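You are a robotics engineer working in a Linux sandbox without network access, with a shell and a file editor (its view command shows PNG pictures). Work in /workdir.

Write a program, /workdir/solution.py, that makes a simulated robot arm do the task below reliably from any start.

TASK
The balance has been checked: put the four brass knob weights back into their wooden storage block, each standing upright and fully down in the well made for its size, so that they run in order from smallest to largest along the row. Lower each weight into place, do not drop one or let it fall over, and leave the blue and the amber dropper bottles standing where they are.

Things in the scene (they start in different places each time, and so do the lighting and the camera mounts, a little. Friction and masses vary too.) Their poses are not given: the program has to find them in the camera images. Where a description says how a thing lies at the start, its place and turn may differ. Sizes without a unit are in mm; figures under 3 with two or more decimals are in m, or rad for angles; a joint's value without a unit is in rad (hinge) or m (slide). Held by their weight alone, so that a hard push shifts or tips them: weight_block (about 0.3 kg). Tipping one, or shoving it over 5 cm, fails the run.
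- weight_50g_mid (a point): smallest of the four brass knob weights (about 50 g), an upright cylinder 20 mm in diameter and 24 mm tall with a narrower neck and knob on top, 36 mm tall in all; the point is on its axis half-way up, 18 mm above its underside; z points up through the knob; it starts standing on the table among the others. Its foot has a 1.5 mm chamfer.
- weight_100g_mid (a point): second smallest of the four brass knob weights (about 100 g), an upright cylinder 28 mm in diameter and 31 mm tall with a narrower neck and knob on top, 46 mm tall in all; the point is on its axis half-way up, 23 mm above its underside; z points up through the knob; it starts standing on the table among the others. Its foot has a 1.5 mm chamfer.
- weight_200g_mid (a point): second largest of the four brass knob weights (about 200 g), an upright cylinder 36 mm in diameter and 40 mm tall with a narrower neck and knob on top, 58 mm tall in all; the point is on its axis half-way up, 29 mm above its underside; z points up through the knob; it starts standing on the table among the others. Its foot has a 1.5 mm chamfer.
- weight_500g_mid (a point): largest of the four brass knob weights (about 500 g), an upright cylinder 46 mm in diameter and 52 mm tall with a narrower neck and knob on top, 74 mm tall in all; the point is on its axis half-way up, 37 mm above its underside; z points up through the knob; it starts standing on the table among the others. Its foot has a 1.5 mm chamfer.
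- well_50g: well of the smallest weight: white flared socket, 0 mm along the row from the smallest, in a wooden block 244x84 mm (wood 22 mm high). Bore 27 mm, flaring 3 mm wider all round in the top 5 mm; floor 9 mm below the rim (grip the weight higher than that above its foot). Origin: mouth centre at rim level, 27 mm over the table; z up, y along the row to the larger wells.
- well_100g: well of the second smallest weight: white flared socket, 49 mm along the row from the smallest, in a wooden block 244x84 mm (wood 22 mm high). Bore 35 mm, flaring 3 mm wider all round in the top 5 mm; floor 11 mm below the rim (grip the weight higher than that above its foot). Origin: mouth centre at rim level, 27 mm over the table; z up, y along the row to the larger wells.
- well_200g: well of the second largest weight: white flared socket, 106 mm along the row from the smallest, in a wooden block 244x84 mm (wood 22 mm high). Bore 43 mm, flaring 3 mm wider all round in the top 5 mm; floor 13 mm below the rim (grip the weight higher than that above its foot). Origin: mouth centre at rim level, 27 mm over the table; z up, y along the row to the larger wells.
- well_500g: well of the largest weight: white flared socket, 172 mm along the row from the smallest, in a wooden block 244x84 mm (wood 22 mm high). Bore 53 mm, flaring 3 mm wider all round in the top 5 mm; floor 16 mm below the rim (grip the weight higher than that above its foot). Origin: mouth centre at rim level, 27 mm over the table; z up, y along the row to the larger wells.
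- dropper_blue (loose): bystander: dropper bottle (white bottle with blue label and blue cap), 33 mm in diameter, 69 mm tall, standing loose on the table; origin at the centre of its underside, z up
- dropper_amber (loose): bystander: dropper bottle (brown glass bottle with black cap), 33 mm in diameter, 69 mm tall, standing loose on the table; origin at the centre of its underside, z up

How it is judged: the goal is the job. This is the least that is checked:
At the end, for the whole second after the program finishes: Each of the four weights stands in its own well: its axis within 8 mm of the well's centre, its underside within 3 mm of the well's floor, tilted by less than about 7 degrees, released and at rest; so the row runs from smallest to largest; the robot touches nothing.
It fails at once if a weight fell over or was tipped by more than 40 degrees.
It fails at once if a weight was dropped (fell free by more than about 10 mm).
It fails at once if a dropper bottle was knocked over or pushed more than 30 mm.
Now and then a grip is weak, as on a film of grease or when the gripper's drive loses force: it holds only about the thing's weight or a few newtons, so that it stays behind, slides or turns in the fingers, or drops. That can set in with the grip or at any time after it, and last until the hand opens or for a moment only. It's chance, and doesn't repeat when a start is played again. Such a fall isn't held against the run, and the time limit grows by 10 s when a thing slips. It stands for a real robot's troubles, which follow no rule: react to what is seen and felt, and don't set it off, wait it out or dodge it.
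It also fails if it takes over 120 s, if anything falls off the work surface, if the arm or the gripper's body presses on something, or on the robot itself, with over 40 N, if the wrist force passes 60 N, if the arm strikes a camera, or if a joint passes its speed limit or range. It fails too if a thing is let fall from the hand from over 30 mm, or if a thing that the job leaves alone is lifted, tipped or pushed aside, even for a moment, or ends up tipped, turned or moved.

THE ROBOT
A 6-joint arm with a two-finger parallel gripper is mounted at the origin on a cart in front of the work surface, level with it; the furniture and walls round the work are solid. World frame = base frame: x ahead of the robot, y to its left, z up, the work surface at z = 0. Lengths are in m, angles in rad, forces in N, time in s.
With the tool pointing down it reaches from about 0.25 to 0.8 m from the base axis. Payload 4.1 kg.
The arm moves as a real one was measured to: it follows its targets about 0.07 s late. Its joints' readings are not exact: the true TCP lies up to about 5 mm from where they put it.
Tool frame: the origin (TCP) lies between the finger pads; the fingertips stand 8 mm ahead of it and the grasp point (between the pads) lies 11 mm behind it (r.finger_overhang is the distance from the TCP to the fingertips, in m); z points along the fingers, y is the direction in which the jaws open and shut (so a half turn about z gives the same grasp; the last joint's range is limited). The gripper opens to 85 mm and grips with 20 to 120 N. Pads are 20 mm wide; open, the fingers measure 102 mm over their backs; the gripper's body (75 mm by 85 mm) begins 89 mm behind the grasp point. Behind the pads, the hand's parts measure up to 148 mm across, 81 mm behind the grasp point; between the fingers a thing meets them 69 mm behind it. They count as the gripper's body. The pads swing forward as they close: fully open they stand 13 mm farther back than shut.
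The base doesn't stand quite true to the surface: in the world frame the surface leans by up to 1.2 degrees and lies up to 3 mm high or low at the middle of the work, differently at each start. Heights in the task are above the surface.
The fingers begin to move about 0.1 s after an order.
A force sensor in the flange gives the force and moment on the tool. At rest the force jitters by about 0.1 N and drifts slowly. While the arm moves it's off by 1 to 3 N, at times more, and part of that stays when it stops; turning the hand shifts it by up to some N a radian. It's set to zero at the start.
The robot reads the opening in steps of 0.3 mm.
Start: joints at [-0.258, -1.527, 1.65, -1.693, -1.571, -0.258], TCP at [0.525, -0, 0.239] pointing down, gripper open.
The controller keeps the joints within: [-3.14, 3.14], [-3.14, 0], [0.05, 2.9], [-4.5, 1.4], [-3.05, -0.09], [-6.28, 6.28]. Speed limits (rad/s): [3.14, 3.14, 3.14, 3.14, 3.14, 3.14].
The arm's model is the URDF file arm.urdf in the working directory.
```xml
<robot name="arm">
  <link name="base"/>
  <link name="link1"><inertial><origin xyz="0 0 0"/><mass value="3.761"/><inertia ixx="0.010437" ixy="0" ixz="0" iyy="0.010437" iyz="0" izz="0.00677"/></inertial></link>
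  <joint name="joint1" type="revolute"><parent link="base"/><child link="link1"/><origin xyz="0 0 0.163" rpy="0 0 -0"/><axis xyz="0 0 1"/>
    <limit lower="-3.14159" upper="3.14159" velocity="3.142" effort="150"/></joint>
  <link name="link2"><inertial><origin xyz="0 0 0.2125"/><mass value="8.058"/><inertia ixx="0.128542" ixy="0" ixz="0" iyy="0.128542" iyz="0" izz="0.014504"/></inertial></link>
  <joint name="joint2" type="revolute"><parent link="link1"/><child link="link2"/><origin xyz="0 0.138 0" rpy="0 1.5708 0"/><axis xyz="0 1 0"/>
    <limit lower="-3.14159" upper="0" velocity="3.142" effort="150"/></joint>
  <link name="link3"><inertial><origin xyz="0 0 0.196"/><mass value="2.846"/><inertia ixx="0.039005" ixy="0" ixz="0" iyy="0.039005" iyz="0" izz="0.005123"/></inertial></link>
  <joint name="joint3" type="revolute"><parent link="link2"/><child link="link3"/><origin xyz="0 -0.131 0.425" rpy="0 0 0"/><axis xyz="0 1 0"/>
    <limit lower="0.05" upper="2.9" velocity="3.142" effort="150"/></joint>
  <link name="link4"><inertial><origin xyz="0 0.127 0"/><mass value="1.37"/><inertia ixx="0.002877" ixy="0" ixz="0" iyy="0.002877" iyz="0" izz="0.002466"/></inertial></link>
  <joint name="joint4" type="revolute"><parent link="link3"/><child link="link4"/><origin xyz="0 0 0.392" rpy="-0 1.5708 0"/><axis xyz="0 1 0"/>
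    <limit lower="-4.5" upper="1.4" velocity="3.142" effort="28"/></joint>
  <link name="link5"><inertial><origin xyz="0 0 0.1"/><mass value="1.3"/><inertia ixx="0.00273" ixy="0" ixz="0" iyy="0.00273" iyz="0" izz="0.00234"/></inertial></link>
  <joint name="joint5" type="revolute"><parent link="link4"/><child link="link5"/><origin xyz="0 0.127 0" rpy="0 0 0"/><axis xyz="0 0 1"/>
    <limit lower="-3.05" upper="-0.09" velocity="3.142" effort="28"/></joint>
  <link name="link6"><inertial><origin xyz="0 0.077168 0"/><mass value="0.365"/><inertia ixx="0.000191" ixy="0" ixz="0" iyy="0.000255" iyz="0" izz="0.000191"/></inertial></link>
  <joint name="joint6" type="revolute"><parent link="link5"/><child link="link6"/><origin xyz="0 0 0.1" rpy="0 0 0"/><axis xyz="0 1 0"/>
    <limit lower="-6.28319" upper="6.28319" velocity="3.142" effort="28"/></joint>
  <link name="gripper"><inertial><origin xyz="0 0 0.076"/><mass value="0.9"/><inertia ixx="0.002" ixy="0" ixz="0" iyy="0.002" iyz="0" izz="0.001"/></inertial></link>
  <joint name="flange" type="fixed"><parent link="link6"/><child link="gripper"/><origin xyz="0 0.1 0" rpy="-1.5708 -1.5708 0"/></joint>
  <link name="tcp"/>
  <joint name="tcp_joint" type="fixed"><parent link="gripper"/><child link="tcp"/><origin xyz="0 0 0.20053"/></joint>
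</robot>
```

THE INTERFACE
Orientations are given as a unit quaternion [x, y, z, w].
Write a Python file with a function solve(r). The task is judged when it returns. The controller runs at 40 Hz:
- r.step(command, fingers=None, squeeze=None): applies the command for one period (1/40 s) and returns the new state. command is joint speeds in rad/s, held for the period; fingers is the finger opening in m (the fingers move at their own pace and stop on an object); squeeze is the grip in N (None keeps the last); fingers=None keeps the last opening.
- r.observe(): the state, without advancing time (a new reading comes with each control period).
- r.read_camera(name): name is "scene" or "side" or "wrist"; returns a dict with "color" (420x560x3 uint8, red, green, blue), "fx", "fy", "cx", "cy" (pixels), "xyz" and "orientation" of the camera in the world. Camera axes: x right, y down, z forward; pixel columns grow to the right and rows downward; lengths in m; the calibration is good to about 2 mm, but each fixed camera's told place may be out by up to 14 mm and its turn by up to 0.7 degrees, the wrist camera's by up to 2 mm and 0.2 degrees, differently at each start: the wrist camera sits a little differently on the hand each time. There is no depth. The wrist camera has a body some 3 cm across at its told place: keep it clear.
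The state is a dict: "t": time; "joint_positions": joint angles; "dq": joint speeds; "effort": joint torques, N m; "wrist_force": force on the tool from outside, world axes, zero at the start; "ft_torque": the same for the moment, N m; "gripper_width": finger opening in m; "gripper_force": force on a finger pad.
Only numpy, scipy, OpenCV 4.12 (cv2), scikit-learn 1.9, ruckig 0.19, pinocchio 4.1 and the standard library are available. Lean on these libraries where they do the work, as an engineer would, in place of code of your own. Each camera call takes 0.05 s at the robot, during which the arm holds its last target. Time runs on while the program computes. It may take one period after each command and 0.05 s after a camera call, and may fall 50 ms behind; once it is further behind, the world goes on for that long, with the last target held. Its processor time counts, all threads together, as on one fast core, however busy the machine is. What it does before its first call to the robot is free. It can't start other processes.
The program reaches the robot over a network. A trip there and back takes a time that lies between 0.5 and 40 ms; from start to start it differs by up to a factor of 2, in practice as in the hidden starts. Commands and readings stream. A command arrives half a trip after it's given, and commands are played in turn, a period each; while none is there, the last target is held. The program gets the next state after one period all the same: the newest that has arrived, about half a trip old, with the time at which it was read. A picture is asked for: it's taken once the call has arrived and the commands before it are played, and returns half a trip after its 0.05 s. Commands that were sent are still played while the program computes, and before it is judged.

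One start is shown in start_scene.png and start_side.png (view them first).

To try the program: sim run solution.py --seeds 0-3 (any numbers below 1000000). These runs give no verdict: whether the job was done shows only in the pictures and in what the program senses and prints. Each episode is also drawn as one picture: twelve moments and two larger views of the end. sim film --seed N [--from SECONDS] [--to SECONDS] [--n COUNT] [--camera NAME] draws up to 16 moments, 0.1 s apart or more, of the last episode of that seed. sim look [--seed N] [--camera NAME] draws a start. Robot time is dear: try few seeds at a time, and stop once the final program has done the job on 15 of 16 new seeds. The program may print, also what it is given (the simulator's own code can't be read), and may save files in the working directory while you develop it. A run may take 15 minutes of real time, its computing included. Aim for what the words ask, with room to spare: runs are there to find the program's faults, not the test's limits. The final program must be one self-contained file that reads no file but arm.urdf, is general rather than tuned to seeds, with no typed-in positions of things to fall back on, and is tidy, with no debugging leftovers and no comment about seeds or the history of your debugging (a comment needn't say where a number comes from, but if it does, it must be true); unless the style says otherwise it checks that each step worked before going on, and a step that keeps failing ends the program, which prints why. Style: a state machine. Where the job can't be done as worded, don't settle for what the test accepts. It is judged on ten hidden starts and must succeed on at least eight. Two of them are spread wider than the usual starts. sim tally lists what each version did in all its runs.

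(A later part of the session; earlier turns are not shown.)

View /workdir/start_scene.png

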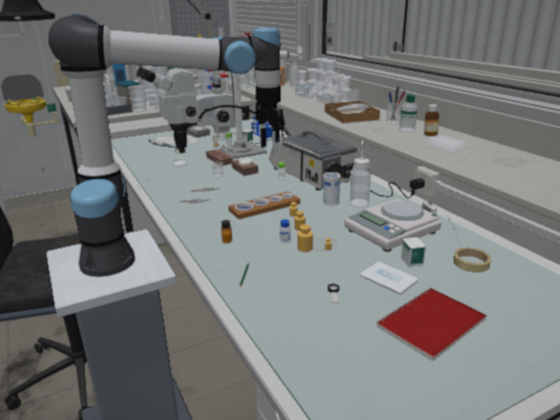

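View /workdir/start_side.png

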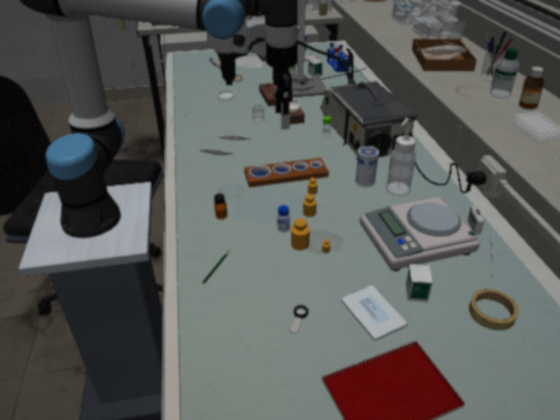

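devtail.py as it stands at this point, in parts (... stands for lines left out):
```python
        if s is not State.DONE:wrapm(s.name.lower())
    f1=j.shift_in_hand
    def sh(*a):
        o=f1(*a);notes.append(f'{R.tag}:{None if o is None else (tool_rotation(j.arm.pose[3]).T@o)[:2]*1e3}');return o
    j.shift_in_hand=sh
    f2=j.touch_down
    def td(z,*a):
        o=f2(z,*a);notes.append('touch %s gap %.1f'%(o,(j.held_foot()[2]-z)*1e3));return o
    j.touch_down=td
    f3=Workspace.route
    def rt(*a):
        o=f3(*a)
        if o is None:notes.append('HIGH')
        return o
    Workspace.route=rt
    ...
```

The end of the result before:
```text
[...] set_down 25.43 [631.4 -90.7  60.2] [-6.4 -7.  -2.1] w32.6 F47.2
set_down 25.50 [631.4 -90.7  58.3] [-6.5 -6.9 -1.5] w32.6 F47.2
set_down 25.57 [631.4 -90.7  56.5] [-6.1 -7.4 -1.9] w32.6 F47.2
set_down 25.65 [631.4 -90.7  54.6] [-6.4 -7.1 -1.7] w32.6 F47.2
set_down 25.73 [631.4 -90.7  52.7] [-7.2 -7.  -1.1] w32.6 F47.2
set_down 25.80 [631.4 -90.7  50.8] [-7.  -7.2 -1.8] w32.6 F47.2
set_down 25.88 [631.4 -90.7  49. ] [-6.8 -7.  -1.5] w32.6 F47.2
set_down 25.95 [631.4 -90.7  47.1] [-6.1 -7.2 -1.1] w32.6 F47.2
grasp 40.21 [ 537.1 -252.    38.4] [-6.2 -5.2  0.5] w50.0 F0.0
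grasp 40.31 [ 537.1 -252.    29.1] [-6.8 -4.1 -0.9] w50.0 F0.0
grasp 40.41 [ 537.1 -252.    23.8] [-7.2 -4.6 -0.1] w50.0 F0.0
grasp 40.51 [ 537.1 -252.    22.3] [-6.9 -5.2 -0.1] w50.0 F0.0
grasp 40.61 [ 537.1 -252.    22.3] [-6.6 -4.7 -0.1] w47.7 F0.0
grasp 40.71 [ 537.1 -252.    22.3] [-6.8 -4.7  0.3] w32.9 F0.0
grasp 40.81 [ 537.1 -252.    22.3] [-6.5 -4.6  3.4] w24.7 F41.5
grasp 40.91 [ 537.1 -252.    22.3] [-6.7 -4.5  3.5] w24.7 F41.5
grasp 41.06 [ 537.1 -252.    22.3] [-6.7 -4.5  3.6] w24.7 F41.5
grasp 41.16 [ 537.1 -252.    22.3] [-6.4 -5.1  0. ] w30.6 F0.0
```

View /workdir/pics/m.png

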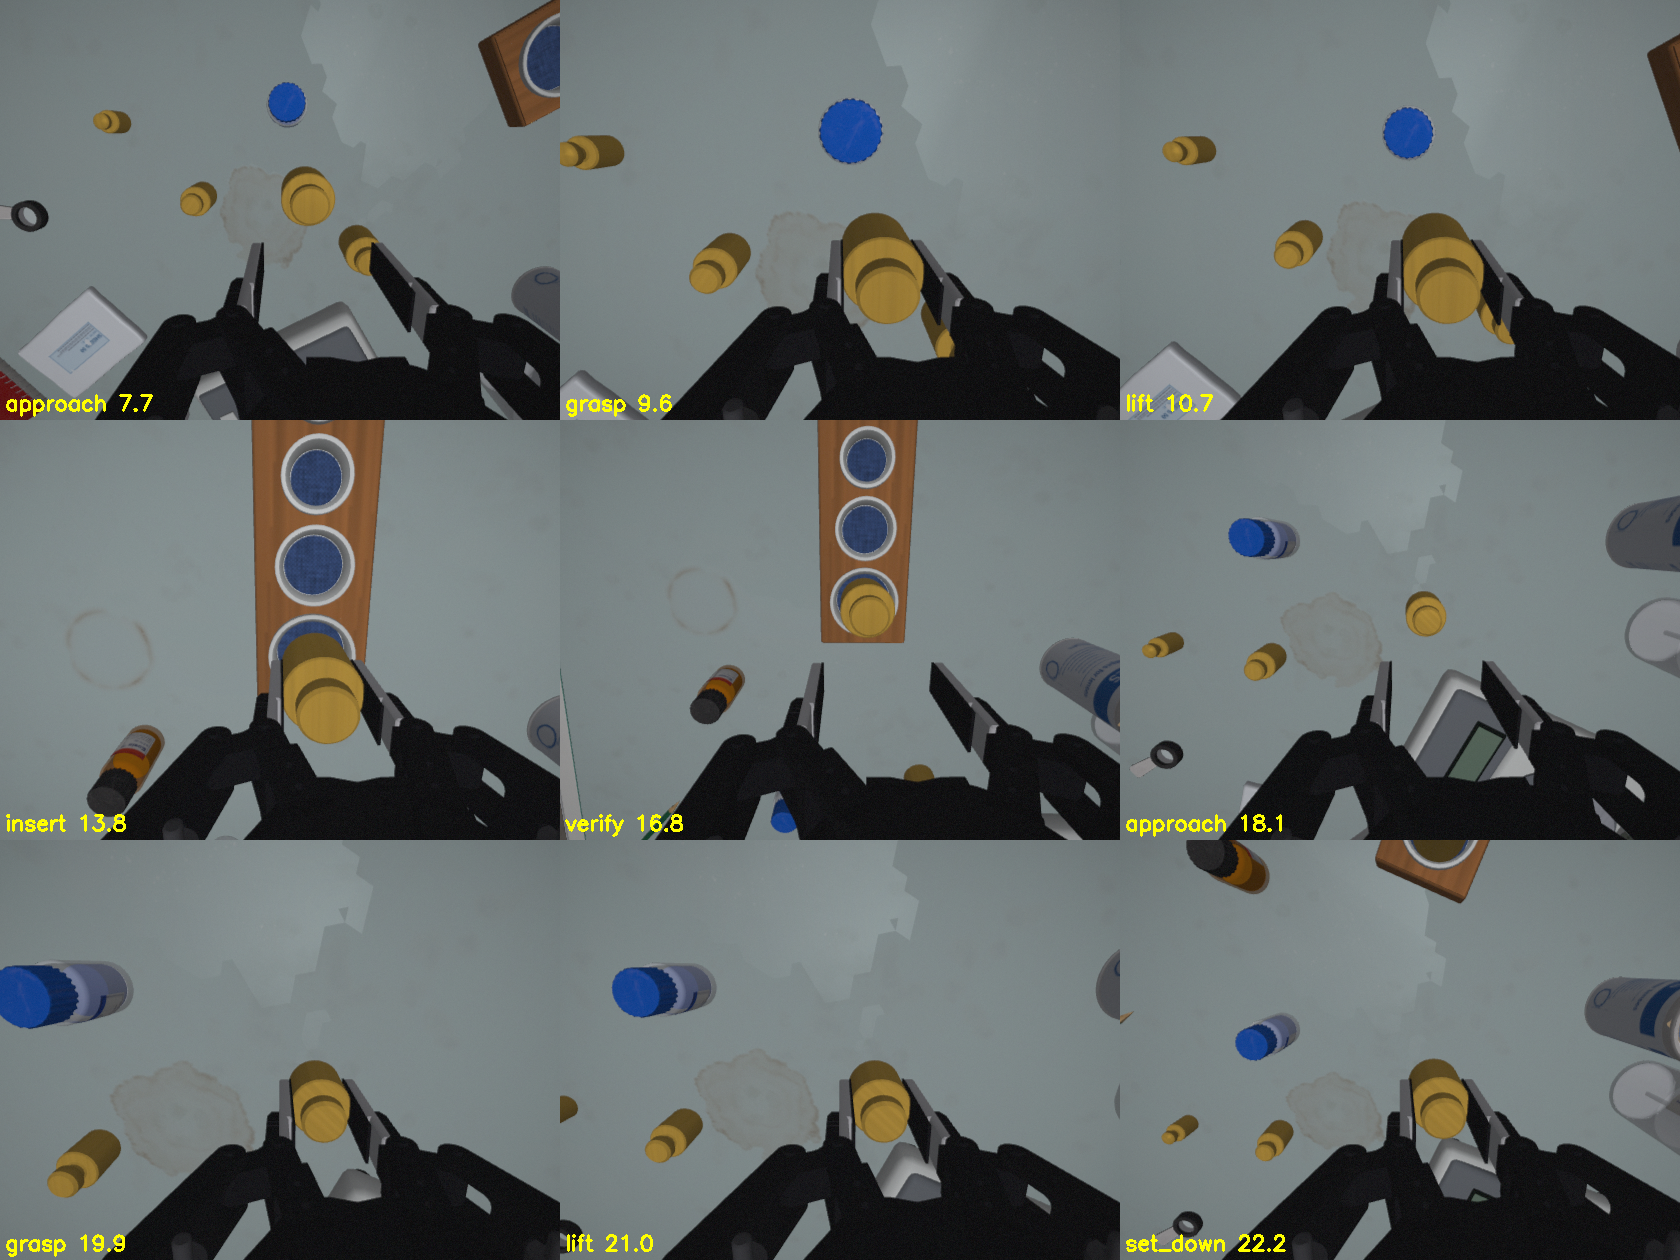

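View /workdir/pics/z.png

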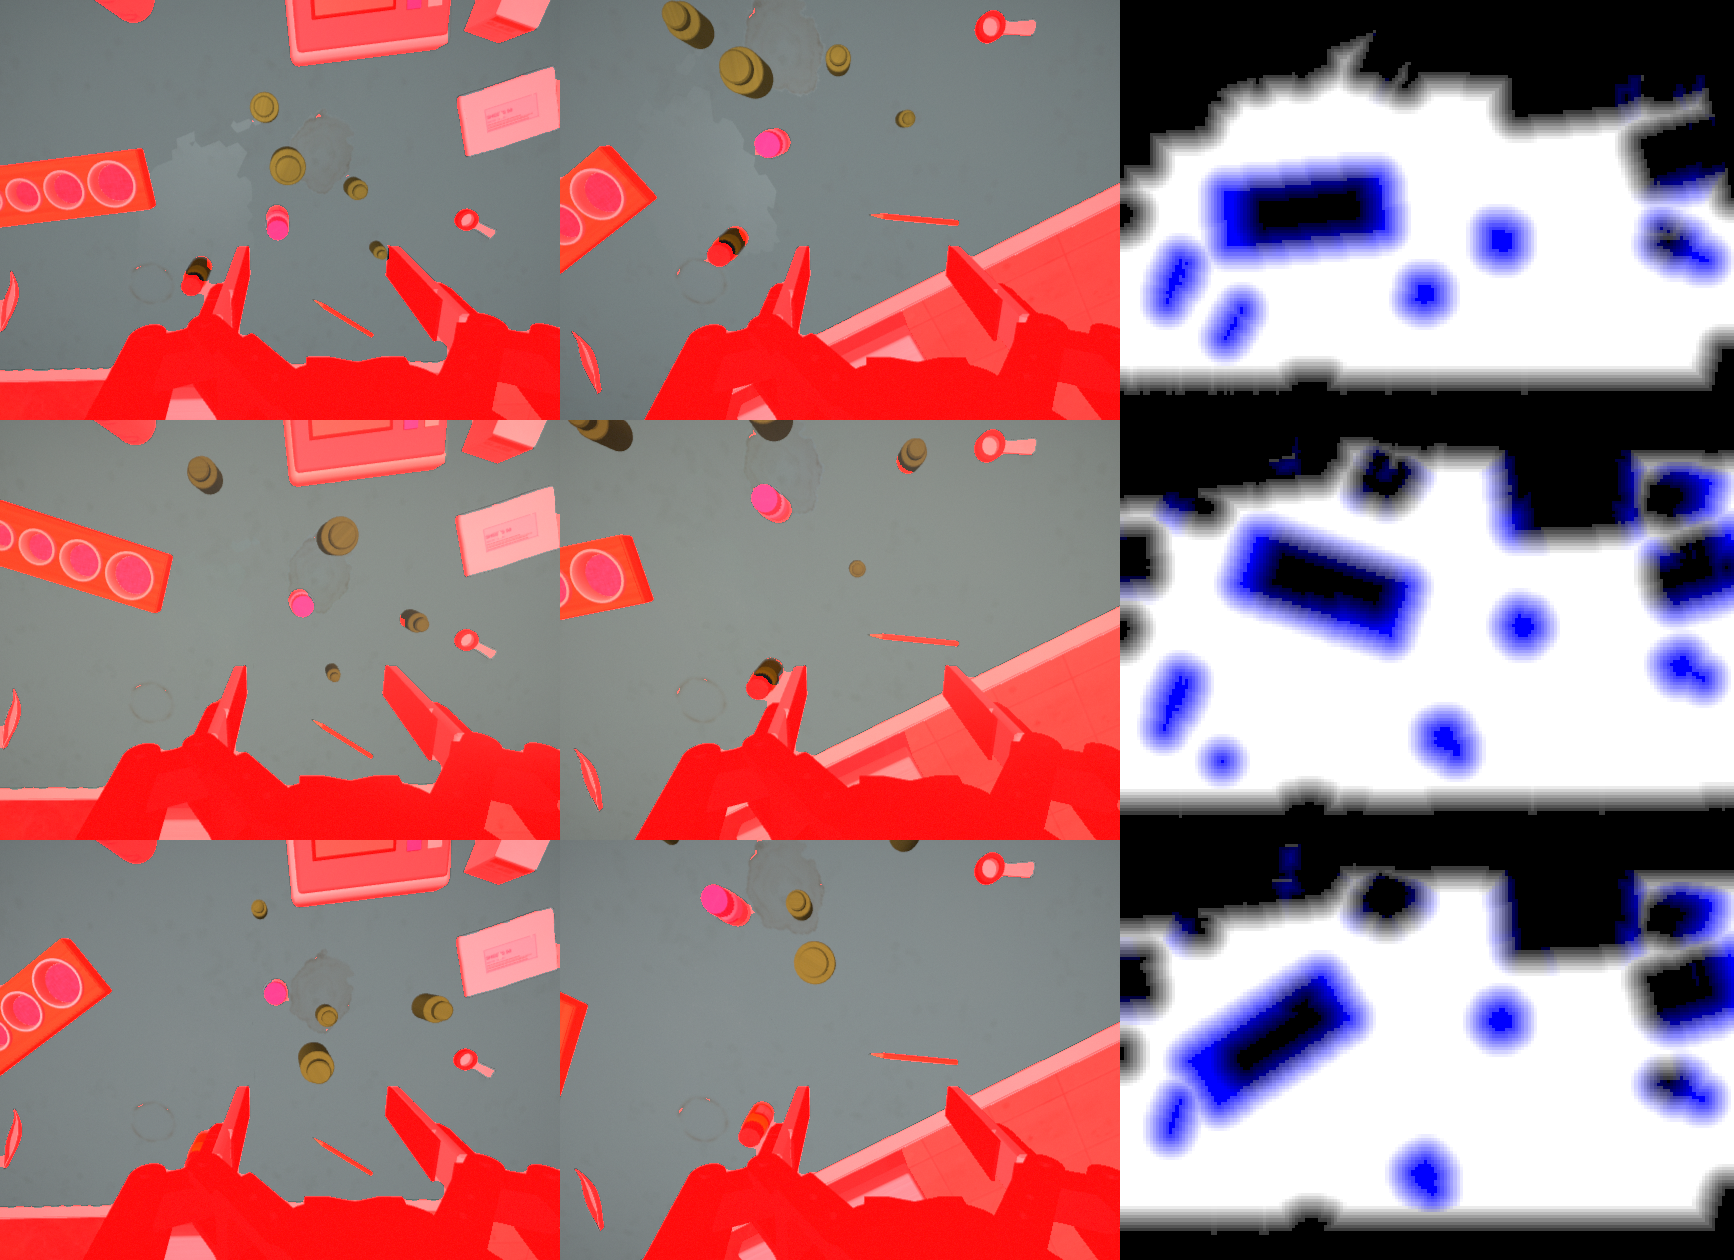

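```bash
cd /workdir; cat > ed.py <<'E'
s=open('solution.py').read()
def rep(a,b):
    global s
    assert s.count(a)==1,a
    s=s.replace(a,b)
def between(a,b,new):
    global s
    i=s.index(a);j=s.index(b,i);s=s[:i]+new+s[j:]
def save(): open('solution.py','w').write(s)
E
cat > e1.py <<'E'
from ed import *
rep("CARRY_HEIGHT = 0.037 ","CARRY_HEIGHT = 0.039 ")
between("EVERY_SIDE =","GOOD_FIT =","")
rep("GOOD_FIT = 1.3                          #","GOOD_FIT = 1.3      #")
rep("def fit(self, shape, z, sides=EVERY_SIDE)","def fit(self, shape, z)")
rep("np.r_[xy, z])[sides], start","np.r_[xy, z]), start")
between("def best_match","def identify",'''def best_match(outlines, shape, near, within):
    """The place, close to an expected one and level with it, where an upright shape is seen."""
    fits = [outline.fit(shape, near[2]) for outline in outlines]
    fits = [f for f in fits if f[1] < GOOD_FIT and np.linalg.norm(f[0] - near) < within]
    return min(fits, key=lambda f: f[1])[0] if fits else None


''')
between("    def open_table","        level =",'''    def brass_within(self, points, margin):
        """The brass mask, cut down to the picture of some points plus a margin in pixels."""
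        hull = cv2.convexHull(np.clip(self.project(points), -2000, 2000).round().astype(np.int32))
        window = cv2.fillConvexPoly(np.zeros_like(self.brass), hull, 1)
        return self.brass & cv2.polylines(window, [hull], True, 1, 2 * margin)

    def open_table(self, weights):
        """Mask of the pixels that show bare table or a weight."""
''')
rep('''        return cv2.dilate(table | self.brass, np.ones''','''        for w in weights:
            table |= self.brass_within(w.shape + w.foot, 3)
        return cv2.dilate(table, np.ones''')
rep("view.open_table()","view.open_table(weights)")
rep('''        self.low, self.high =''','''        free[:, self.block_distance(self.cells) < 0.012] = True
        self.low, self.high =''')
rep("    CARRY = auto()\n","    CARRY = auto()\n    CROSS = auto()\n")
rep("    DONE = auto()\n","    INSPECT = auto()\n    DONE = auto()\n")
between("    def route(","        room = self",'''    def route(self, weight, start):
        """A way to the weight's well round other things: the corners up to the block, the
        corners over the block, and whether there is room to travel low."""
        goal = weight.well
''')
rep("+ 1.5 * (self.block_distance(self.cells) < weight.radius))","+ 3 * over_block)")
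rep("        cost = (1 + 8","        over_block = self.block_distance(self.cells) < weight.radius + 0.012\n        cost = (1 + 8")
between("        away_from_goal =","\n\n# ------",'''        points = np.vstack([start[:2], self.cells[nodes[1:-1]], goal[:2]])
        edge = max(int(np.argmax(over_block[nodes])) - 1, 0)
        roomy = np.all(room[nodes[:edge + 1]] > 0.003)
        return corners(points[:edge + 1]), corners(points[edge:]), roomy
''')
rep("class Workspace:",'''def corners(points):
    """A polyline reduced to its ends and bends."""
    bends = cv2.approxPolyDP(points.astype(np.float32), 0.003, False)[1:-1, 0]
    return np.vstack([points[0], bends, points[-1]])


class Workspace:''')
rep('''        self.grip_width = None
''','''        self.grip_width = None
        self.slide = 0.0        # how far it has slid out of the fingers
        self.seen_slide = 0.0   # the slide that the camera read just after gripping
        self.crossing = None    # corners of the way from the block's edge to the well
''')
between("    def held_foot","    def release",'''    def held_foot(self):
        return self.arm.pose[:3] + tool_rotation(*self.arm.pose[3:]) @ self.grip - self.slide * UP

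    def holding_at(self, foot, *turn):
        """The pose that brings the held weight's foot to a place."""
        return np.r_[foot + self.slide * UP - tool_rotation(*turn) @ self.grip, turn]

    def carrying_along(self, way, yaws, height=CARRY_HEIGHT):
        feet = np.c_[way, self.ground(way) + height]
        return [self.holding_at(foot, yaw) for foot, yaw in zip(feet, np.broadcast_to(yaws, len(way)))]

    def hand_empty(self):
        return self.arm.width < 0.2 * self.weight.diameter

    def grip_failing(self):
        return (abs(self.arm.width - self.grip_width) > 0.002
                or self.arm.state["gripper_force"] < 0.3 * SQUEEZE)

    def seen_in_hand(self, settle):
        """The held weight's shift from its place in the grip, in tool axes, or None if unseen."""
        view, w = self.look(settle), self.weight
        tcp, axes = self.arm.forward(self.arm.state["joint_positions"])
        points = w.shape + tcp + axes @ self.grip
        mask = largest_region(view.brass_within(np.vstack([points, points - w.reserve * UP]), 5))
        if mask.sum() < 150:
            return None
        outline = Outline(view, np.argwhere(mask)[:, ::-1], 0.3)
        result = least_squares(lambda shift: outline.misfit(points + axes @ shift), np.zeros(3),
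                               loss="soft_l1", f_scale=0.5, x_scale=0.01)
        return result.x if np.median(np.abs(result.fun)) < 1.0 else None

    def grip_holds(self, settle=0.15):
        """Look at the held weight, update its slide and tell whether the grip is sound."""
        shift = self.seen_in_hand(settle)
        self.slide = self.weight.reserve if shift is None else max(shift[2] - self.seen_slide, 0.0)
        return self.slide < 0.004 and not self.grip_failing()

    def descend(self, z, speed, resting):
        """Go down to a height; returns False if the weight found support first."""
        arm, limit = self.arm, 2.5 + 5 * self.weight.mass
        if z >= arm.pose[2] or arm.go(arm.at_height(z), speed, ramp=0.05,
                                      guard=lambda: arm.force[2] - resting[2] > limit):
            return True
        arm.track(arm.at_height(arm.pose[2] + 0.08 * speed))    # undo the target's lead on the arm
        return False

    def touch_down(self, surface):
        """Lower the held weight onto a surface at about the given height, by feel."""
        resting = self.arm.rest(0.1)
        z = self.arm.pose[2] + surface - self.held_foot()[2]
        if self.descend(z + 0.004, 0.016, resting):
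            self.descend(z - self.slide - 0.005, 0.008, resting)

''')
rep('''        outside = self.bore''','''        self.tip_height = self.depth + 0.005            # of the fingertips over the foot
        self.reserve = self.height - self.tip_height    # how far it can slide and still be held
        outside = self.bore''')
between("    def update_wells","    # States",'''    def update_wells(self, view):
        """Measure the empty wells afresh; a hidden well is taken to have moved with the rest."""
        seen = {w: best_match(view.sockets, w.socket, w.well, 0.05) for w in self.weights if not w.stored}
        shifts = {w: place - w.well for w, place in seen.items() if place is not None}
        if shifts:
            for w in self.weights:
                w.well = w.well + shifts.get(w, np.mean(list(shifts.values()), axis=0))

    def look_at_block(self):
        middle = (self.weights[0].well + self.weights[-1].well) / 2
        return self.look_from(self.over(middle, self.block_yaw, 0.08, 0.17))

''')
rep("else State.DONE\n","else State.INSPECT\n")
between("    def approach","def solve",'''    def approach(self):
        w = self.weight
        self.arm.rest(DT, fingers=w.diameter + 2 * JAW_PLAY)
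        view = self.look_from(self.over(w.foot, self.space.grasp_yaw(w, self.block_yaw), 0.02))
        foot = best_match(view.blobs, w.shape, w.foot, 0.01)
        if foot is None:
            return self.setback("not standing where it was expected", State.SEARCH)
        w.foot = foot
        return State.GRASP

    def grasp(self):
        w, arm = self.weight, self.arm
        self.grip, self.slide = (w.tip_height + arm.tip_reach(w.diameter)) * UP, 0.0
        pose = self.holding_at(w.foot, arm.pose[3])
        above = np.r_[pose[:2], arm.pose[2] - 0.005, pose[3]]
        resting = arm.force
        if not arm.follow([above, pose], 0.09, guard=lambda: arm.force[2] - resting[2] > 8):
            return self.setback("the fingers met something on the way down", State.SEARCH)
        arm.set_fingers(0.0)
        self.grip_width = arm.width
        shift = self.seen_in_hand(DT)
        if not -0.006 < arm.width - w.diameter < 0.003 or shift is None or self.grip_failing():
            self.release()
            return self.setback("not gripped firmly by its body", State.APPROACH)
        self.seen_slide = shift[2]
        return State.LIFT

    def lift(self):
        w, arm = self.weight, self.arm
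        rise = max(self.ground(w.foot) + CARRY_HEIGHT - w.foot[2], 0.01)
        if arm.go(arm.at_height(arm.pose[2] + rise), 0.06, guard=self.grip_failing) and self.grip_holds():
            return State.CARRY
        return self.setback("slipped while being lifted", State.SET_DOWN)

    def carry(self):
        """Bring the weight to the block's edge: low and round other things if there is room."""
        arm = self.arm
        way, self.crossing, roomy = self.space.route(self.weight, self.held_foot())
        covered = np.r_[0, np.cumsum(np.linalg.norm(np.diff(way, axis=0), axis=1) + 1e-9)]
        yaws = arm.pose[3] + (self.block_yaw - arm.pose[3]) * covered / covered[-1]
        poses = self.carrying_along(way, yaws)
        if not roomy:
            poses = self.carrying_along(way, yaws, OVERHEAD_HEIGHT) + poses[-1:]
        if arm.follow(poses, CARRY_SPEED, guard=self.grip_failing, turn=1.2) and self.grip_holds():
            return State.CROSS
        return self.setback("slipped while being carried", State.SET_DOWN)

    def cross(self):
        """Move over the block. Should the weight slide here, its well is the best place for it."""
        w, arm = self.weight, self.arm
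        poses = self.carrying_along(self.crossing, self.block_yaw)
        if not arm.follow(poses, CARRY_SPEED, guard=self.grip_failing):
            if self.space.block_distance(arm.pose[:2]) > w.radius + 0.003:
                return self.setback("slipped beside the block", State.SET_DOWN)
            self.say(f"{w.name} weight: slipped over the block")
            self.grip_holds(DT)
            if not self.hand_empty():
                rest_of_way = np.array([arm.pose[:2], w.well[:2]])
                arm.follow(self.carrying_along(rest_of_way, self.block_yaw), 0.08, guard=self.hand_empty)
        self.grip_holds()
        return self.setback("fell over the block", State.SEARCH) if self.hand_empty() else State.INSERT

    def insert(self):
        w = self.weight
        self.touch_down(w.seat[2])
        self.grip_holds(0.1)
        if self.held_foot()[2] - w.seat[2] > max(0.006, w.depth - 0.007) and not self.hand_empty():
            self.arm.follow(self.carrying_along(self.crossing[::-1], self.block_yaw), 0.05)
            return self.setback("caught on the well's rim", State.SET_DOWN)
        self.release()
        w.foot = w.seat
        return State.VERIFY

    def verify(self):
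        w = self.weight
        view = self.look_from(self.over(w.well, self.block_yaw, 0.03, HOVER_HEIGHT + 0.01))
        foot = best_match(view.blobs, w.shape, w.seat, 0.006)
        if foot is None:
            return self.setback("not seen standing in its well", State.SEARCH)
        w.foot, w.stored = foot, True
        self.update_wells(view)
        self.say(f"{w.name} weight stored")
        return State.CHOOSE

    def set_down(self):
        """Stand a badly held weight on the table, to be gripped anew."""
        arm = self.arm
        self.grip_holds(DT)
        table = self.ground(arm.pose)
        clear = self.held_foot()[2] - table - 0.012
        if clear > 0 and not self.hand_empty():
            resting = arm.force
            arm.go(arm.at_height(arm.pose[2] - clear), 0.04, ramp=0.15,
                   guard=lambda: self.hand_empty() or arm.force[2] - resting[2] > 5)
        if not self.hand_empty():
            self.touch_down(table)
            self.release()
        self.weight.foot = np.r_[arm.pose[:2], table]
        return State.SEARCH

    def search(self):
        """Find the weight again, and the wells, in case the block was knocked."""
        w = self.weight
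        yaw = self.arm.pose[3]
        views = [self.look_from(self.over(w.foot + side * 0.06 * unit(yaw + np.pi / 2), yaw, 0.06, 0.17))
                 for side in (-1, 1)]
        views.append(self.look_at_block())
        self.update_wells(views[-1])
        others = [other for other in self.weights if other is not w]
        spare = list(SURVEY_POSES + EXTRA_POSES)
        while not (found := locate(views, w, others)):
            if not spare:
                raise Abort(f"the {w.name} weight cannot be found")
            views.append(self.look_from(spare.pop(0)))
        w.foot, w.axis = found
        if w.axis[2] < np.cos(0.2):
            raise Abort(f"the {w.name} weight is not upright")
        table = self.ground(w.foot)
        if self.space.block_distance(w.foot[:2]) > 0:
            w.foot[2] = table
        elif np.linalg.norm(w.foot[:2] - w.well[:2]) < 0.005:
            return State.VERIFY
        return State.APPROACH

    def inspect(self):
        view = self.look_at_block()
        for w in self.weights:
            if best_match(view.blobs, w.shape, w.seat, 0.006) is None:
                self.weight, w.stored = w, False
                return self.setback("not in its well at the final check", State.SEARCH)
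        return State.DONE


''')
rep('''        self.say(f"{self.weight.name} weight: {what}")
''','''        """Report a failed step; too many of them with one weight end the job."""
        w = self.weight
        self.say(f"{w.name} weight: {what}")
        w.setbacks += 1
        if w.setbacks > MAX_SETBACKS:
            raise Abort(f"too many setbacks with the {w.name} weight")
''')
rep("        if w.setbacks > MAX_SETBACKS:","        if w.setbacks > MAX_SETBACKS and next_state is not State.SET_DOWN:")
rep("MAX_TRIES = 5","MAX_SETBACKS = 5")
rep("    tries: int","    setbacks: int")
rep("    well: np.ndarray","    axis: np.ndarray = None     # from foot to knob, measured after a mishap\n    well: np.ndarray")
rep("FREE_SPEED = ","OVERHEAD_HEIGHT = 0.10      # the same when it has to pass over other things\nFREE_SPEED = ")
between("def wrap","def circle","")
rep("def table_height",'''def locate(views, weight, others):
    """The (foot, axis) of a weight that may stand or lie anywhere, from two views or more."""
    def unexplained(outline):
        return all(rms(outline.misfit(w.shape + w.foot)) > 4 for w in others)

    outlines = [o for view in views for o in view.blobs if unexplained(o)]
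    centred = weight.shape - weight.height / 2 * UP
    best, least = None, GOOD_FIT
    for pair in combinations(outlines, 2):
        rays = np.array([[o.view.cast(o.centre, z) for o in pair] for z in np.arange(0, 0.08, 0.005)])
        gaps = np.linalg.norm(rays[:, 0] - rays[:, 1], axis=1)
        if np.linalg.norm(pair[0].view.origin - pair[1].view.origin) < 0.08 or gaps.min() > 0.012:
            continue

        def residuals(x):
            points = centred @ pin.exp3(np.r_[x[3:], 0]).T + x[:3]
            return np.concatenate([outline.misfit(points) for outline in pair])

        for lean in np.vstack([[0, 0], np.pi / 2 * circle(6)]):
            result = least_squares(residuals, np.r_[rays[gaps.argmin()].mean(axis=0), lean],
                                   x_scale=[1, 1, 1, 50, 50], ftol=1e-3, max_nfev=20)
            if rms(result.fun) < least:
                axis = pin.exp3(np.r_[result.x[3:], 0]) @ UP
                best, least = (result.x[:3] - weight.height / 2 * axis, axis), rms(result.fun)
    return best


def table_height''')
rep("from enum import Enum, auto\n","from enum import Enum, auto\nfrom itertools import combinations\n")
save()
t=open('devtail.py').read()
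t=t.replace("shift_in_hand","seen_in_hand").replace("(tool_rotation(j.arm.pose[3]).T@o)[:2]*1e3","o*1e3").replace("if o is None:notes.append('HIGH')","if not o[2]:notes.append('HIGH')").replace("'touch %s gap %.1f'%(o,(j.held_foot()[2]-z)*1e3)","'gap %.1f'%((j.held_foot()[2]+j.slide-z)*1e3)")
t=t.replace("            if n in(","            if n=='search':notes.append(f'found {w.foot*1e3} was {f0*1e3} axis {w.axis*100}')\n            if n in(")
open('devtail.py','w').write(t)
E
python3 e1.py && cat solution.py devtail.py > dev.py; sim run dev.py --seeds 3-10
```

```text
seed 3: ran (58.15 s, 0.22 s of it while the program computed)
  peaks (forces smoothed over 0.04 s; joint_speed as a share of its limit): {'wrist_N': 11.13, 'joint_speed': 0.59}
  printed:
    survey t=6.1 mount [  1.1  -4.8  -0.2 -10.9  -2.6  10.6] plane [-2.3  8.   8.5] yaw -1.04
    [ 19.1 s] 500 g weight stored
         d[-0.5 -0.4] grasp:[ 1.7  0.3 -2.6] w44.1 F41 lift:[ 1.5  0.3 -2.1] carry:[ 1.6  0.2 -2.2] cross:[ 1.4  0.2 -2. ] gap 0.1 insert:[ 1.6  0.1 -2.2] off[-0.   0.4] dwell 0.4
    [ 33.0 s] 200 g weight stored
         d[-0.8  0.8] grasp:[ 1.4  0.1 -3.6] w33.2 F42 lift:[ 1.3  0.2 -3.3] carry:[ 1.5  0.2 -3.5] cross:[  3.4  -1.  -10.2] gap -1.0 insert:[ 3.1 -0.6 -9.1] off[0.1 0.1] dwell 0.5
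    [ 43.9 s] 100 g weight stored
         d[ 0.8 -0.7] grasp:[-0.2  0.8  2.1] w24.7 F40 lift:[-0.3  0.7  2.4] carry:[-0.3  0.7  2.4] cross:[  4.7  -1.6 -13.5] gap 1.6 insert:[0.5 0.6 0.7] off[0.2 0.5] dwell 0.1
    [ 55.8 s] 50 g weight stored
         d[-0.2 -0.4] grasp:[-1.6  1.4  4.6] w16.1 F41 lift:[-1.6  1.3  4.7] carry:[-1.2  1.2  3.7] cross:[-1.1  1.3  3.7] gap 1.0 insert:[-0.9  1.3  3.3] off[0.4 0.5] dwell 0.0
    [ 56.8 s] all four weights stand in their wells
    data/run_67240.pkl
seed 4: ran (62.75 s, 0.28 s of it while the program computed)
  peaks (forces smoothed over 0.04 s; joint_speed as a share of its limit): {'wrist_N': 7.71, 'joint_speed': 0.57}
  printed:
    survey t=9.4 mount [-0.1 -1.5 -0.  -3.7  1.1 13.3] plane [  0.  -17.7  -5.9] yaw 2.10
    [ 22.2 s] 500 g weight stored
         d[-0.5  1.1] grasp:[ 1.  -0.4  0.5] w43.8 F43 lift:[ 0.9 -0.4  0.5] carry:[ 1.  -0.3  0.3] cross:[ 1.1 -0.4  0.1] gap 2.0 insert:[ 1.2 -0.4  0. ] off[0.5 0.4] dwell 0.6
    [ 35.5 s] 200 g weight stored
         d[-0.6  0.2] grasp:[ 0.3 -0.1  2.9] w33.2 F41 lift:[ 0.2 -0.1  3. ] carry:[ 0.5 -0.   2.3] cross:[  4.3  -2.1 -11.9] gap 2.8 insert:[  4.   -1.8 -11.2] off[ 0.1 -0. ] dwell 0.3
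    [ 47.7 s] 100 g weight stored
         d[-0.4  0.1] grasp:[-0.5  0.3  4. ] w24.7 F41 lift:[-0.3  0.3  3.7] carry:[-0.5  0.4  4. ] cross:[  5.3  -2.2 -15.1] gap 1.6 insert:[0.3 0.2 2. ] off[0.5 0.1] dwell 0.1
    [ 60.4 s] 50 g weight stored
         d[-0.3  0.7] grasp:[-1.5  0.9  6.3] w16.1 F41 lift:[-1.5  0.9  6.2] carry:[-1.4  0.9  6.1] cross:[-1.   0.9  5. ] gap 0.6 insert:[-0.6  0.7  4.1] off[0.4 0.6] dwell 0.0
    [ 61.4 s] all four weights stand in their wells
    data/run_73593.pkl
seed 5: ran (60.92 s, 0.31 s of it while the program computed)
  peaks (forces smoothed over 0.04 s; joint_speed as a share of its limit): {'wrist_N': 9.83, 'joint_speed': 0.69}
  printed:
    survey t=6.3 mount [  1.6  -3.4  -0.1 -12.5  -6.    9.4] plane [-2.  -9.2 19.1] yaw -2.90
    [ 20.7 s] 500 g weight stored
         d[-0.5  1.2] grasp:[1.1 1.1 0.4] w43.8 F42 lift:[1.2 1.  0.4] carry:[1.1 1.  0.5] cross:[1.1 1.  0.5] gap 1.5 insert:[1.1 0.9 0.5] off[ 0.7 -0. ] dwell 0.8
    [ 32.9 s] 200 g weight stored
         d[ 0.4 -0.5] grasp:[0.8 1.1 2.5] w33.6 F40 lift:[0.8 1.1 2.5] carry:[1.  1.1 1.9] cross:[  5.   -1.2 -12.5] gap 1.6 insert:[1.  1.1 2.1] off[-0.1  0.2] dwell 0.2
    [ 45.0 s] 100 g weight stored
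         d[-0.2  1. ] grasp:[0.6 1.3 2.3] w24.7 F42 lift:[0.6 1.3 2.4] carry:[0.5 1.3 2.4] cross:[  6.   -1.2 -15.6] gap -0.6 insert:[0.8 1.3 1.4] off[-0.4  0.3] dwell 0.1
    [ 58.6 s] 50 g weight stored
         d[-0.2  1.4] grasp:[-0.8  2.   5.2] w16.1 F41 lift:[-0.9  2.   5.3] carry:[0.2 1.4 1.9] cross:[-0.7  2.   4.8] gap -1.8 insert:[-0.9  2.   5.4] off[-0.4 -0. ] dwell 0.0
    [ 59.6 s] all four weights stand in their wells
    data/run_67413.pkl
seed 6: ran (75.45 s, 0.4 s of it while the program computed)
  peaks (forces smoothed over 0.04 s; joint_speed as a share of its limit): {'wrist_N': 10.51, 'joint_speed': 0.56}
  printed:
    survey t=9.5 mount [ 0.7 -1.8  0.  -2.6 -3.8 12.1] plane [ 2.  -3.6  3.7] yaw -2.36
    [ 21.1 s] 500 g weight stored
         d[-0.1 -0.2] grasp:[ 1.3  0.1 -1.1] w43.8 F41 lift:[ 1.2  0.1 -0.9] carry:[ 1.2  0.1 -1.1] cross:[ 1.2  0.1 -1. ] gap 0.5 insert:[ 1.2  0.1 -1.1] off[ 0.2 -0.4] dwell 0.5
    [ 27.8 s] 200 g weight: slipped while being carried
         d[0.2 0.6] grasp:[ 0.5  0.2 -0.6] w33.2 F42 lift:[ 0.5  0.2 -0.5] HIGH set_down:[0.4 0.1 5.6] gap 7.0
         found [ 504.7 -282.1    1.1] was [ 503.3 -281.7    1.1] axis [  0.7  -1.4 100. ]
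    [ 48.8 s] 200 g weight stored
         d[-0.5 -0. ] grasp:[ 0.7  0.2 -0.7] w33.2 F41 lift:[ 0.7  0.2 -0.7] carry:[ 0.7  0.2 -0.9] cross:[  3.3  -1.3 -10.5] gap 0.2 insert:[ 3.1 -1.  -9.9] off[ 0.4 -0.1] dwell 0.3
    [ 61.7 s] 100 g weight stored
         d[-0.5  0.4] grasp:[-0.5  0.7  3.1] w24.3 F42 lift:[-0.7  0.7  3.6] carry:[-0.7  0.6  3.2] cross:[  3.8  -1.6 -11.8] gap 2.0 insert:[-0.3  0.5  2. ] off[0.2 0.3] dwell 0.4
    [ 73.1 s] 50 g weight stored
         d[-0.7 -0.4] grasp:[-0.8  1.   4.2] w15.8 F42 lift:[-0.7  1.   4.1] carry:[-0.5  0.9  3.3] cross:[-1.1  1.1  4.5] gap 1.9 insert:[-1.2  1.   4.9] off[0.3 0. ] dwell 0.0
    [ 74.1 s] all four weights stand in their wells
    data/run_57722.pkl
seed 7: ran (48.58 s, 0.42 s of it while the program computed)
  peaks (forces smoothed over 0.04 s; joint_speed as a share of its limit): {'wrist_N': 9.86, 'joint_speed': 0.54}
  printed:
    survey t=9.6 mount [ 2.5 -0.2  0.1  1.5 -5.8 10.8] plane [ 1.8 17.5 22.4] yaw 3.01
    [ 21.3 s] 500 g weight stored
         d[-0.1  0.1] grasp:[0.3 0.9 1.5] w43.8 F42 lift:[0.2 0.9 1.4] carry:[0.2 0.9 1.4] cross:[0.2 0.9 1.4] gap -0.6 insert:[0.2 1.  1.4] off[-0.5  0.3] dwell 0.3
    [ 36.9 s] 200 g weight stored
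         d[-0.2  0.8] grasp:[ 1.1  0.7 -2.1] w33.2 F42 lift:[ 1.1  0.7 -2.3] HIGH carry:[ 1.3  0.8 -2.8] cross:[  3.2  -0.6 -10.1] gap -3.0 insert:[ 2.5 -0.  -7.7] off[-1.  0.] dwell 0.3
    [ 41.4 s] 100 g weight: slipped while being lifted
         d[2.7 0.8] grasp:[ 0.5  1.1 -1.2] w25.0 F41 set_down:[ 1.   0.8 -2.8] gap -5.0
    [ 47.1 s] stopped in SEARCH: the 100 g weight is not upright
    data/run_78748.pkl
seed 8: ran (63.85 s, 0.3 s of it while the program computed)
  peaks (forces smoothed over 0.04 s; joint_speed as a share of its limit): {'wrist_N': 8.48, 'joint_speed': 0.56}
  printed:
    survey t=9.6 mount [ 0.1 -2.8 -0.1 -3.7 -0.5  8.6] plane [-2.  -1.3 -6.3] yaw 0.25
    [ 23.0 s] 500 g weight stored
         d[-1.4  0.5] grasp:[ 0.  -0.9  0.6] w43.8 F43 lift:[ 0.1 -0.8  0.6] carry:[-0.2 -0.7  1. ] cross:[-0.2 -0.7  1.1] gap 3.3 insert:[-0.1 -0.8  0.9] off[-1.   0.1] dwell 0.6
    [ 36.4 s] 200 g weight stored
         d[-0.3  0.6] grasp:[-0.8 -0.7  1.7] w33.2 F43 lift:[-0.9 -0.7  2. ] carry:[-0.8 -0.7  1.8] cross:[ 1.9 -1.9 -8. ] gap 3.4 insert:[ 1.5 -1.7 -6.9] off[0.3 0.4] dwell 1.1
    [ 48.3 s] 100 g weight stored
         d[-0.7 -0.1] grasp:[-1.1 -0.4  2.3] w24.7 F41 lift:[-1.1 -0.3  2.3] carry:[-1.  -0.4  2.1] cross:[  3.   -2.1 -10.8] gap 1.2 insert:[-0.6 -0.5  0.8] off[0.9 0.5] dwell 0.8
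    [ 61.5 s] 50 g weight stored
         d[-0.9 -0. ] grasp:[-2.6  0.2  6.2] w16.1 F41 lift:[-2.7  0.2  6.3] carry:[-2.4  0.2  5.8] cross:[-2.5  0.3  6. ] gap 1.2 insert:[-2.5  0.2  6. ] off[0.2 0.4] dwell 0.0
    [ 62.5 s] all four weights stand in their wells
    data/run_81572.pkl
seed 9: ran (61.45 s, 0.26 s of it while the program computed)
  peaks (forces smoothed over 0.04 s; joint_speed as a share of its limit): {'wrist_N': 9.91, 'joint_speed': 0.58}
  printed:
    survey t=6.3 mount [ 0.4 -2.6 -0.2 -5.9 -4.6 10.4] plane [-2.5 -8.9 -6.4] yaw 0.19
    [ 10.8 s] 500 g weight: slipped while being lifted
         d[-0.8 -0.3] grasp:[ 0.5  0.7 -2.4] w43.8 F41 set_down:[-1.4 -0.7 34.8] gap 39.0
         found [ 493.8 -148.8   -1.1] was [ 495.7 -146.    -1.1] axis [  1.1   2.6 100. ]
    [ 25.7 s] 500 g weight stored
         d[-0.1  0.7] grasp:[ 0.7  0.6 -2.8] w43.8 F41 lift:[ 1.   0.7 -3.3] carry:[0.1 0.2 0. ] cross:[0.2 0.3 0.1] gap 1.0 insert:[ 0.5  0.3 -0.4] off[-0.2  0.1] dwell 0.4
    [ 37.4 s] 200 g weight stored
         d[-1.  -0.3] grasp:[-0.7  0.5  1.2] w33.2 F41 lift:[-0.7  0.5  1.5] carry:[-0.6  0.5  1.2] cross:[ 2.4 -0.8 -9. ] gap 0.2 insert:[ 2.3 -0.4 -8.3] off[ 1.2 -0.3] dwell 0.8
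    [ 47.3 s] 100 g weight stored
         d[-0.7 -0.4] grasp:[-2.1  0.9  3.9] w24.7 F41 lift:[-1.9  0.9  3.7] carry:[-1.6  0.8  3.2] cross:[  2.8  -1.1 -10.5] gap 0.2 insert:[-0.5  0.6  0.4] off[ 0.8 -0.4] dwell 0.6
    [ 59.1 s] 50 g weight stored
         d[-1.7 -0.2] grasp:[-3.5  1.9  9.8] w16.1 F42 lift:[-4.4  2.3 11.7] carry:[-2.9  1.6  8.4] cross:[-1.6  1.3  5.5] gap -0.2 insert:[-1.6  1.3  5.7] off[1.2 0.1] dwell 0.0
    [ 60.1 s] all four weights stand in their wells
    data/run_77336.pkl
seed 10: ran (53.62 s, 0.29 s of it while the program computed)
  peaks (forces smoothed over 0.04 s; joint_speed as a share of its limit): {'wrist_N': 8.07, 'joint_speed': 0.63}
  printed:
    survey t=6.0 mount [ 3.3 -1.9 -0.1 -1.5 -3.9 11.8] plane [-0.9 -5.3 10. ] yaw 2.52
    [ 16.8 s] 500 g weight stored
         d[-0.3  0.8] grasp:[ 1.6  0.7 -1.8] w43.8 F42 lift:[ 1.4  0.6 -1.6] carry:[ 1.3  0.6 -1.2] cross:[ 1.3  0.6 -1.2] gap 0.4 insert:[ 1.3  0.6 -1.3] off[0.1 0.7] dwell 0.3
    [ 28.2 s] 200 g weight stored
         d[-0.7  1.2] grasp:[ 1.   0.7 -0.9] w33.2 F43 lift:[ 1.1  0.6 -1.1] carry:[ 1.   0.7 -1. ] cross:[  3.6  -1.  -10.7] gap 0.2 insert:[ 3.3 -0.6 -9.6] off[0.2 0.3] dwell 0.3
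    [ 40.0 s] 100 g weight stored
         d[ 1.2 -0.4] grasp:[ 1.2  0.9 -1.7] w25.0 F41 lift:[ 1.1  1.  -1.7] carry:[ 1.1  1.  -1.7] cross:[  4.6  -0.9 -13.3] gap -1.4 insert:[ 1.4  0.8 -2.5] off[-0.2  0.6] dwell 0.2
    [ 51.3 s] 50 g weight stored
         d[ 0.7 -0.2] grasp:[0.1 1.4 1.4] w16.1 F41 lift:[0.4 1.2 0.5] carry:[-0.   1.4  1.7] cross:[ 0.6  1.3 -0.2] gap -0.6 insert:[0.5 1.2 0.2] off[0.1 0.8] dwell 0.0
    [ 52.3 s] all four weights stand in their wells
    data/run_97046.pkl
seed 3 drawn, picture: /workdir/pics/film_13_3.png
seed 4 drawn, picture: /workdir/pics/film_13_4.png
seed 5 drawn, picture: /workdir/pics/film_13_5.png
seed 6 drawn, picture: /workdir/pics/film_13_6.png
seed 7 drawn, picture: /workdir/pics/film_13_7.png
seed 8 drawn, picture: /workdir/pics/film_13_8.png
seed 9 drawn, picture: /workdir/pics/film_13_9.png
seed 10 drawn, picture: /workdir/pics/film_13_10.png
8 run
```

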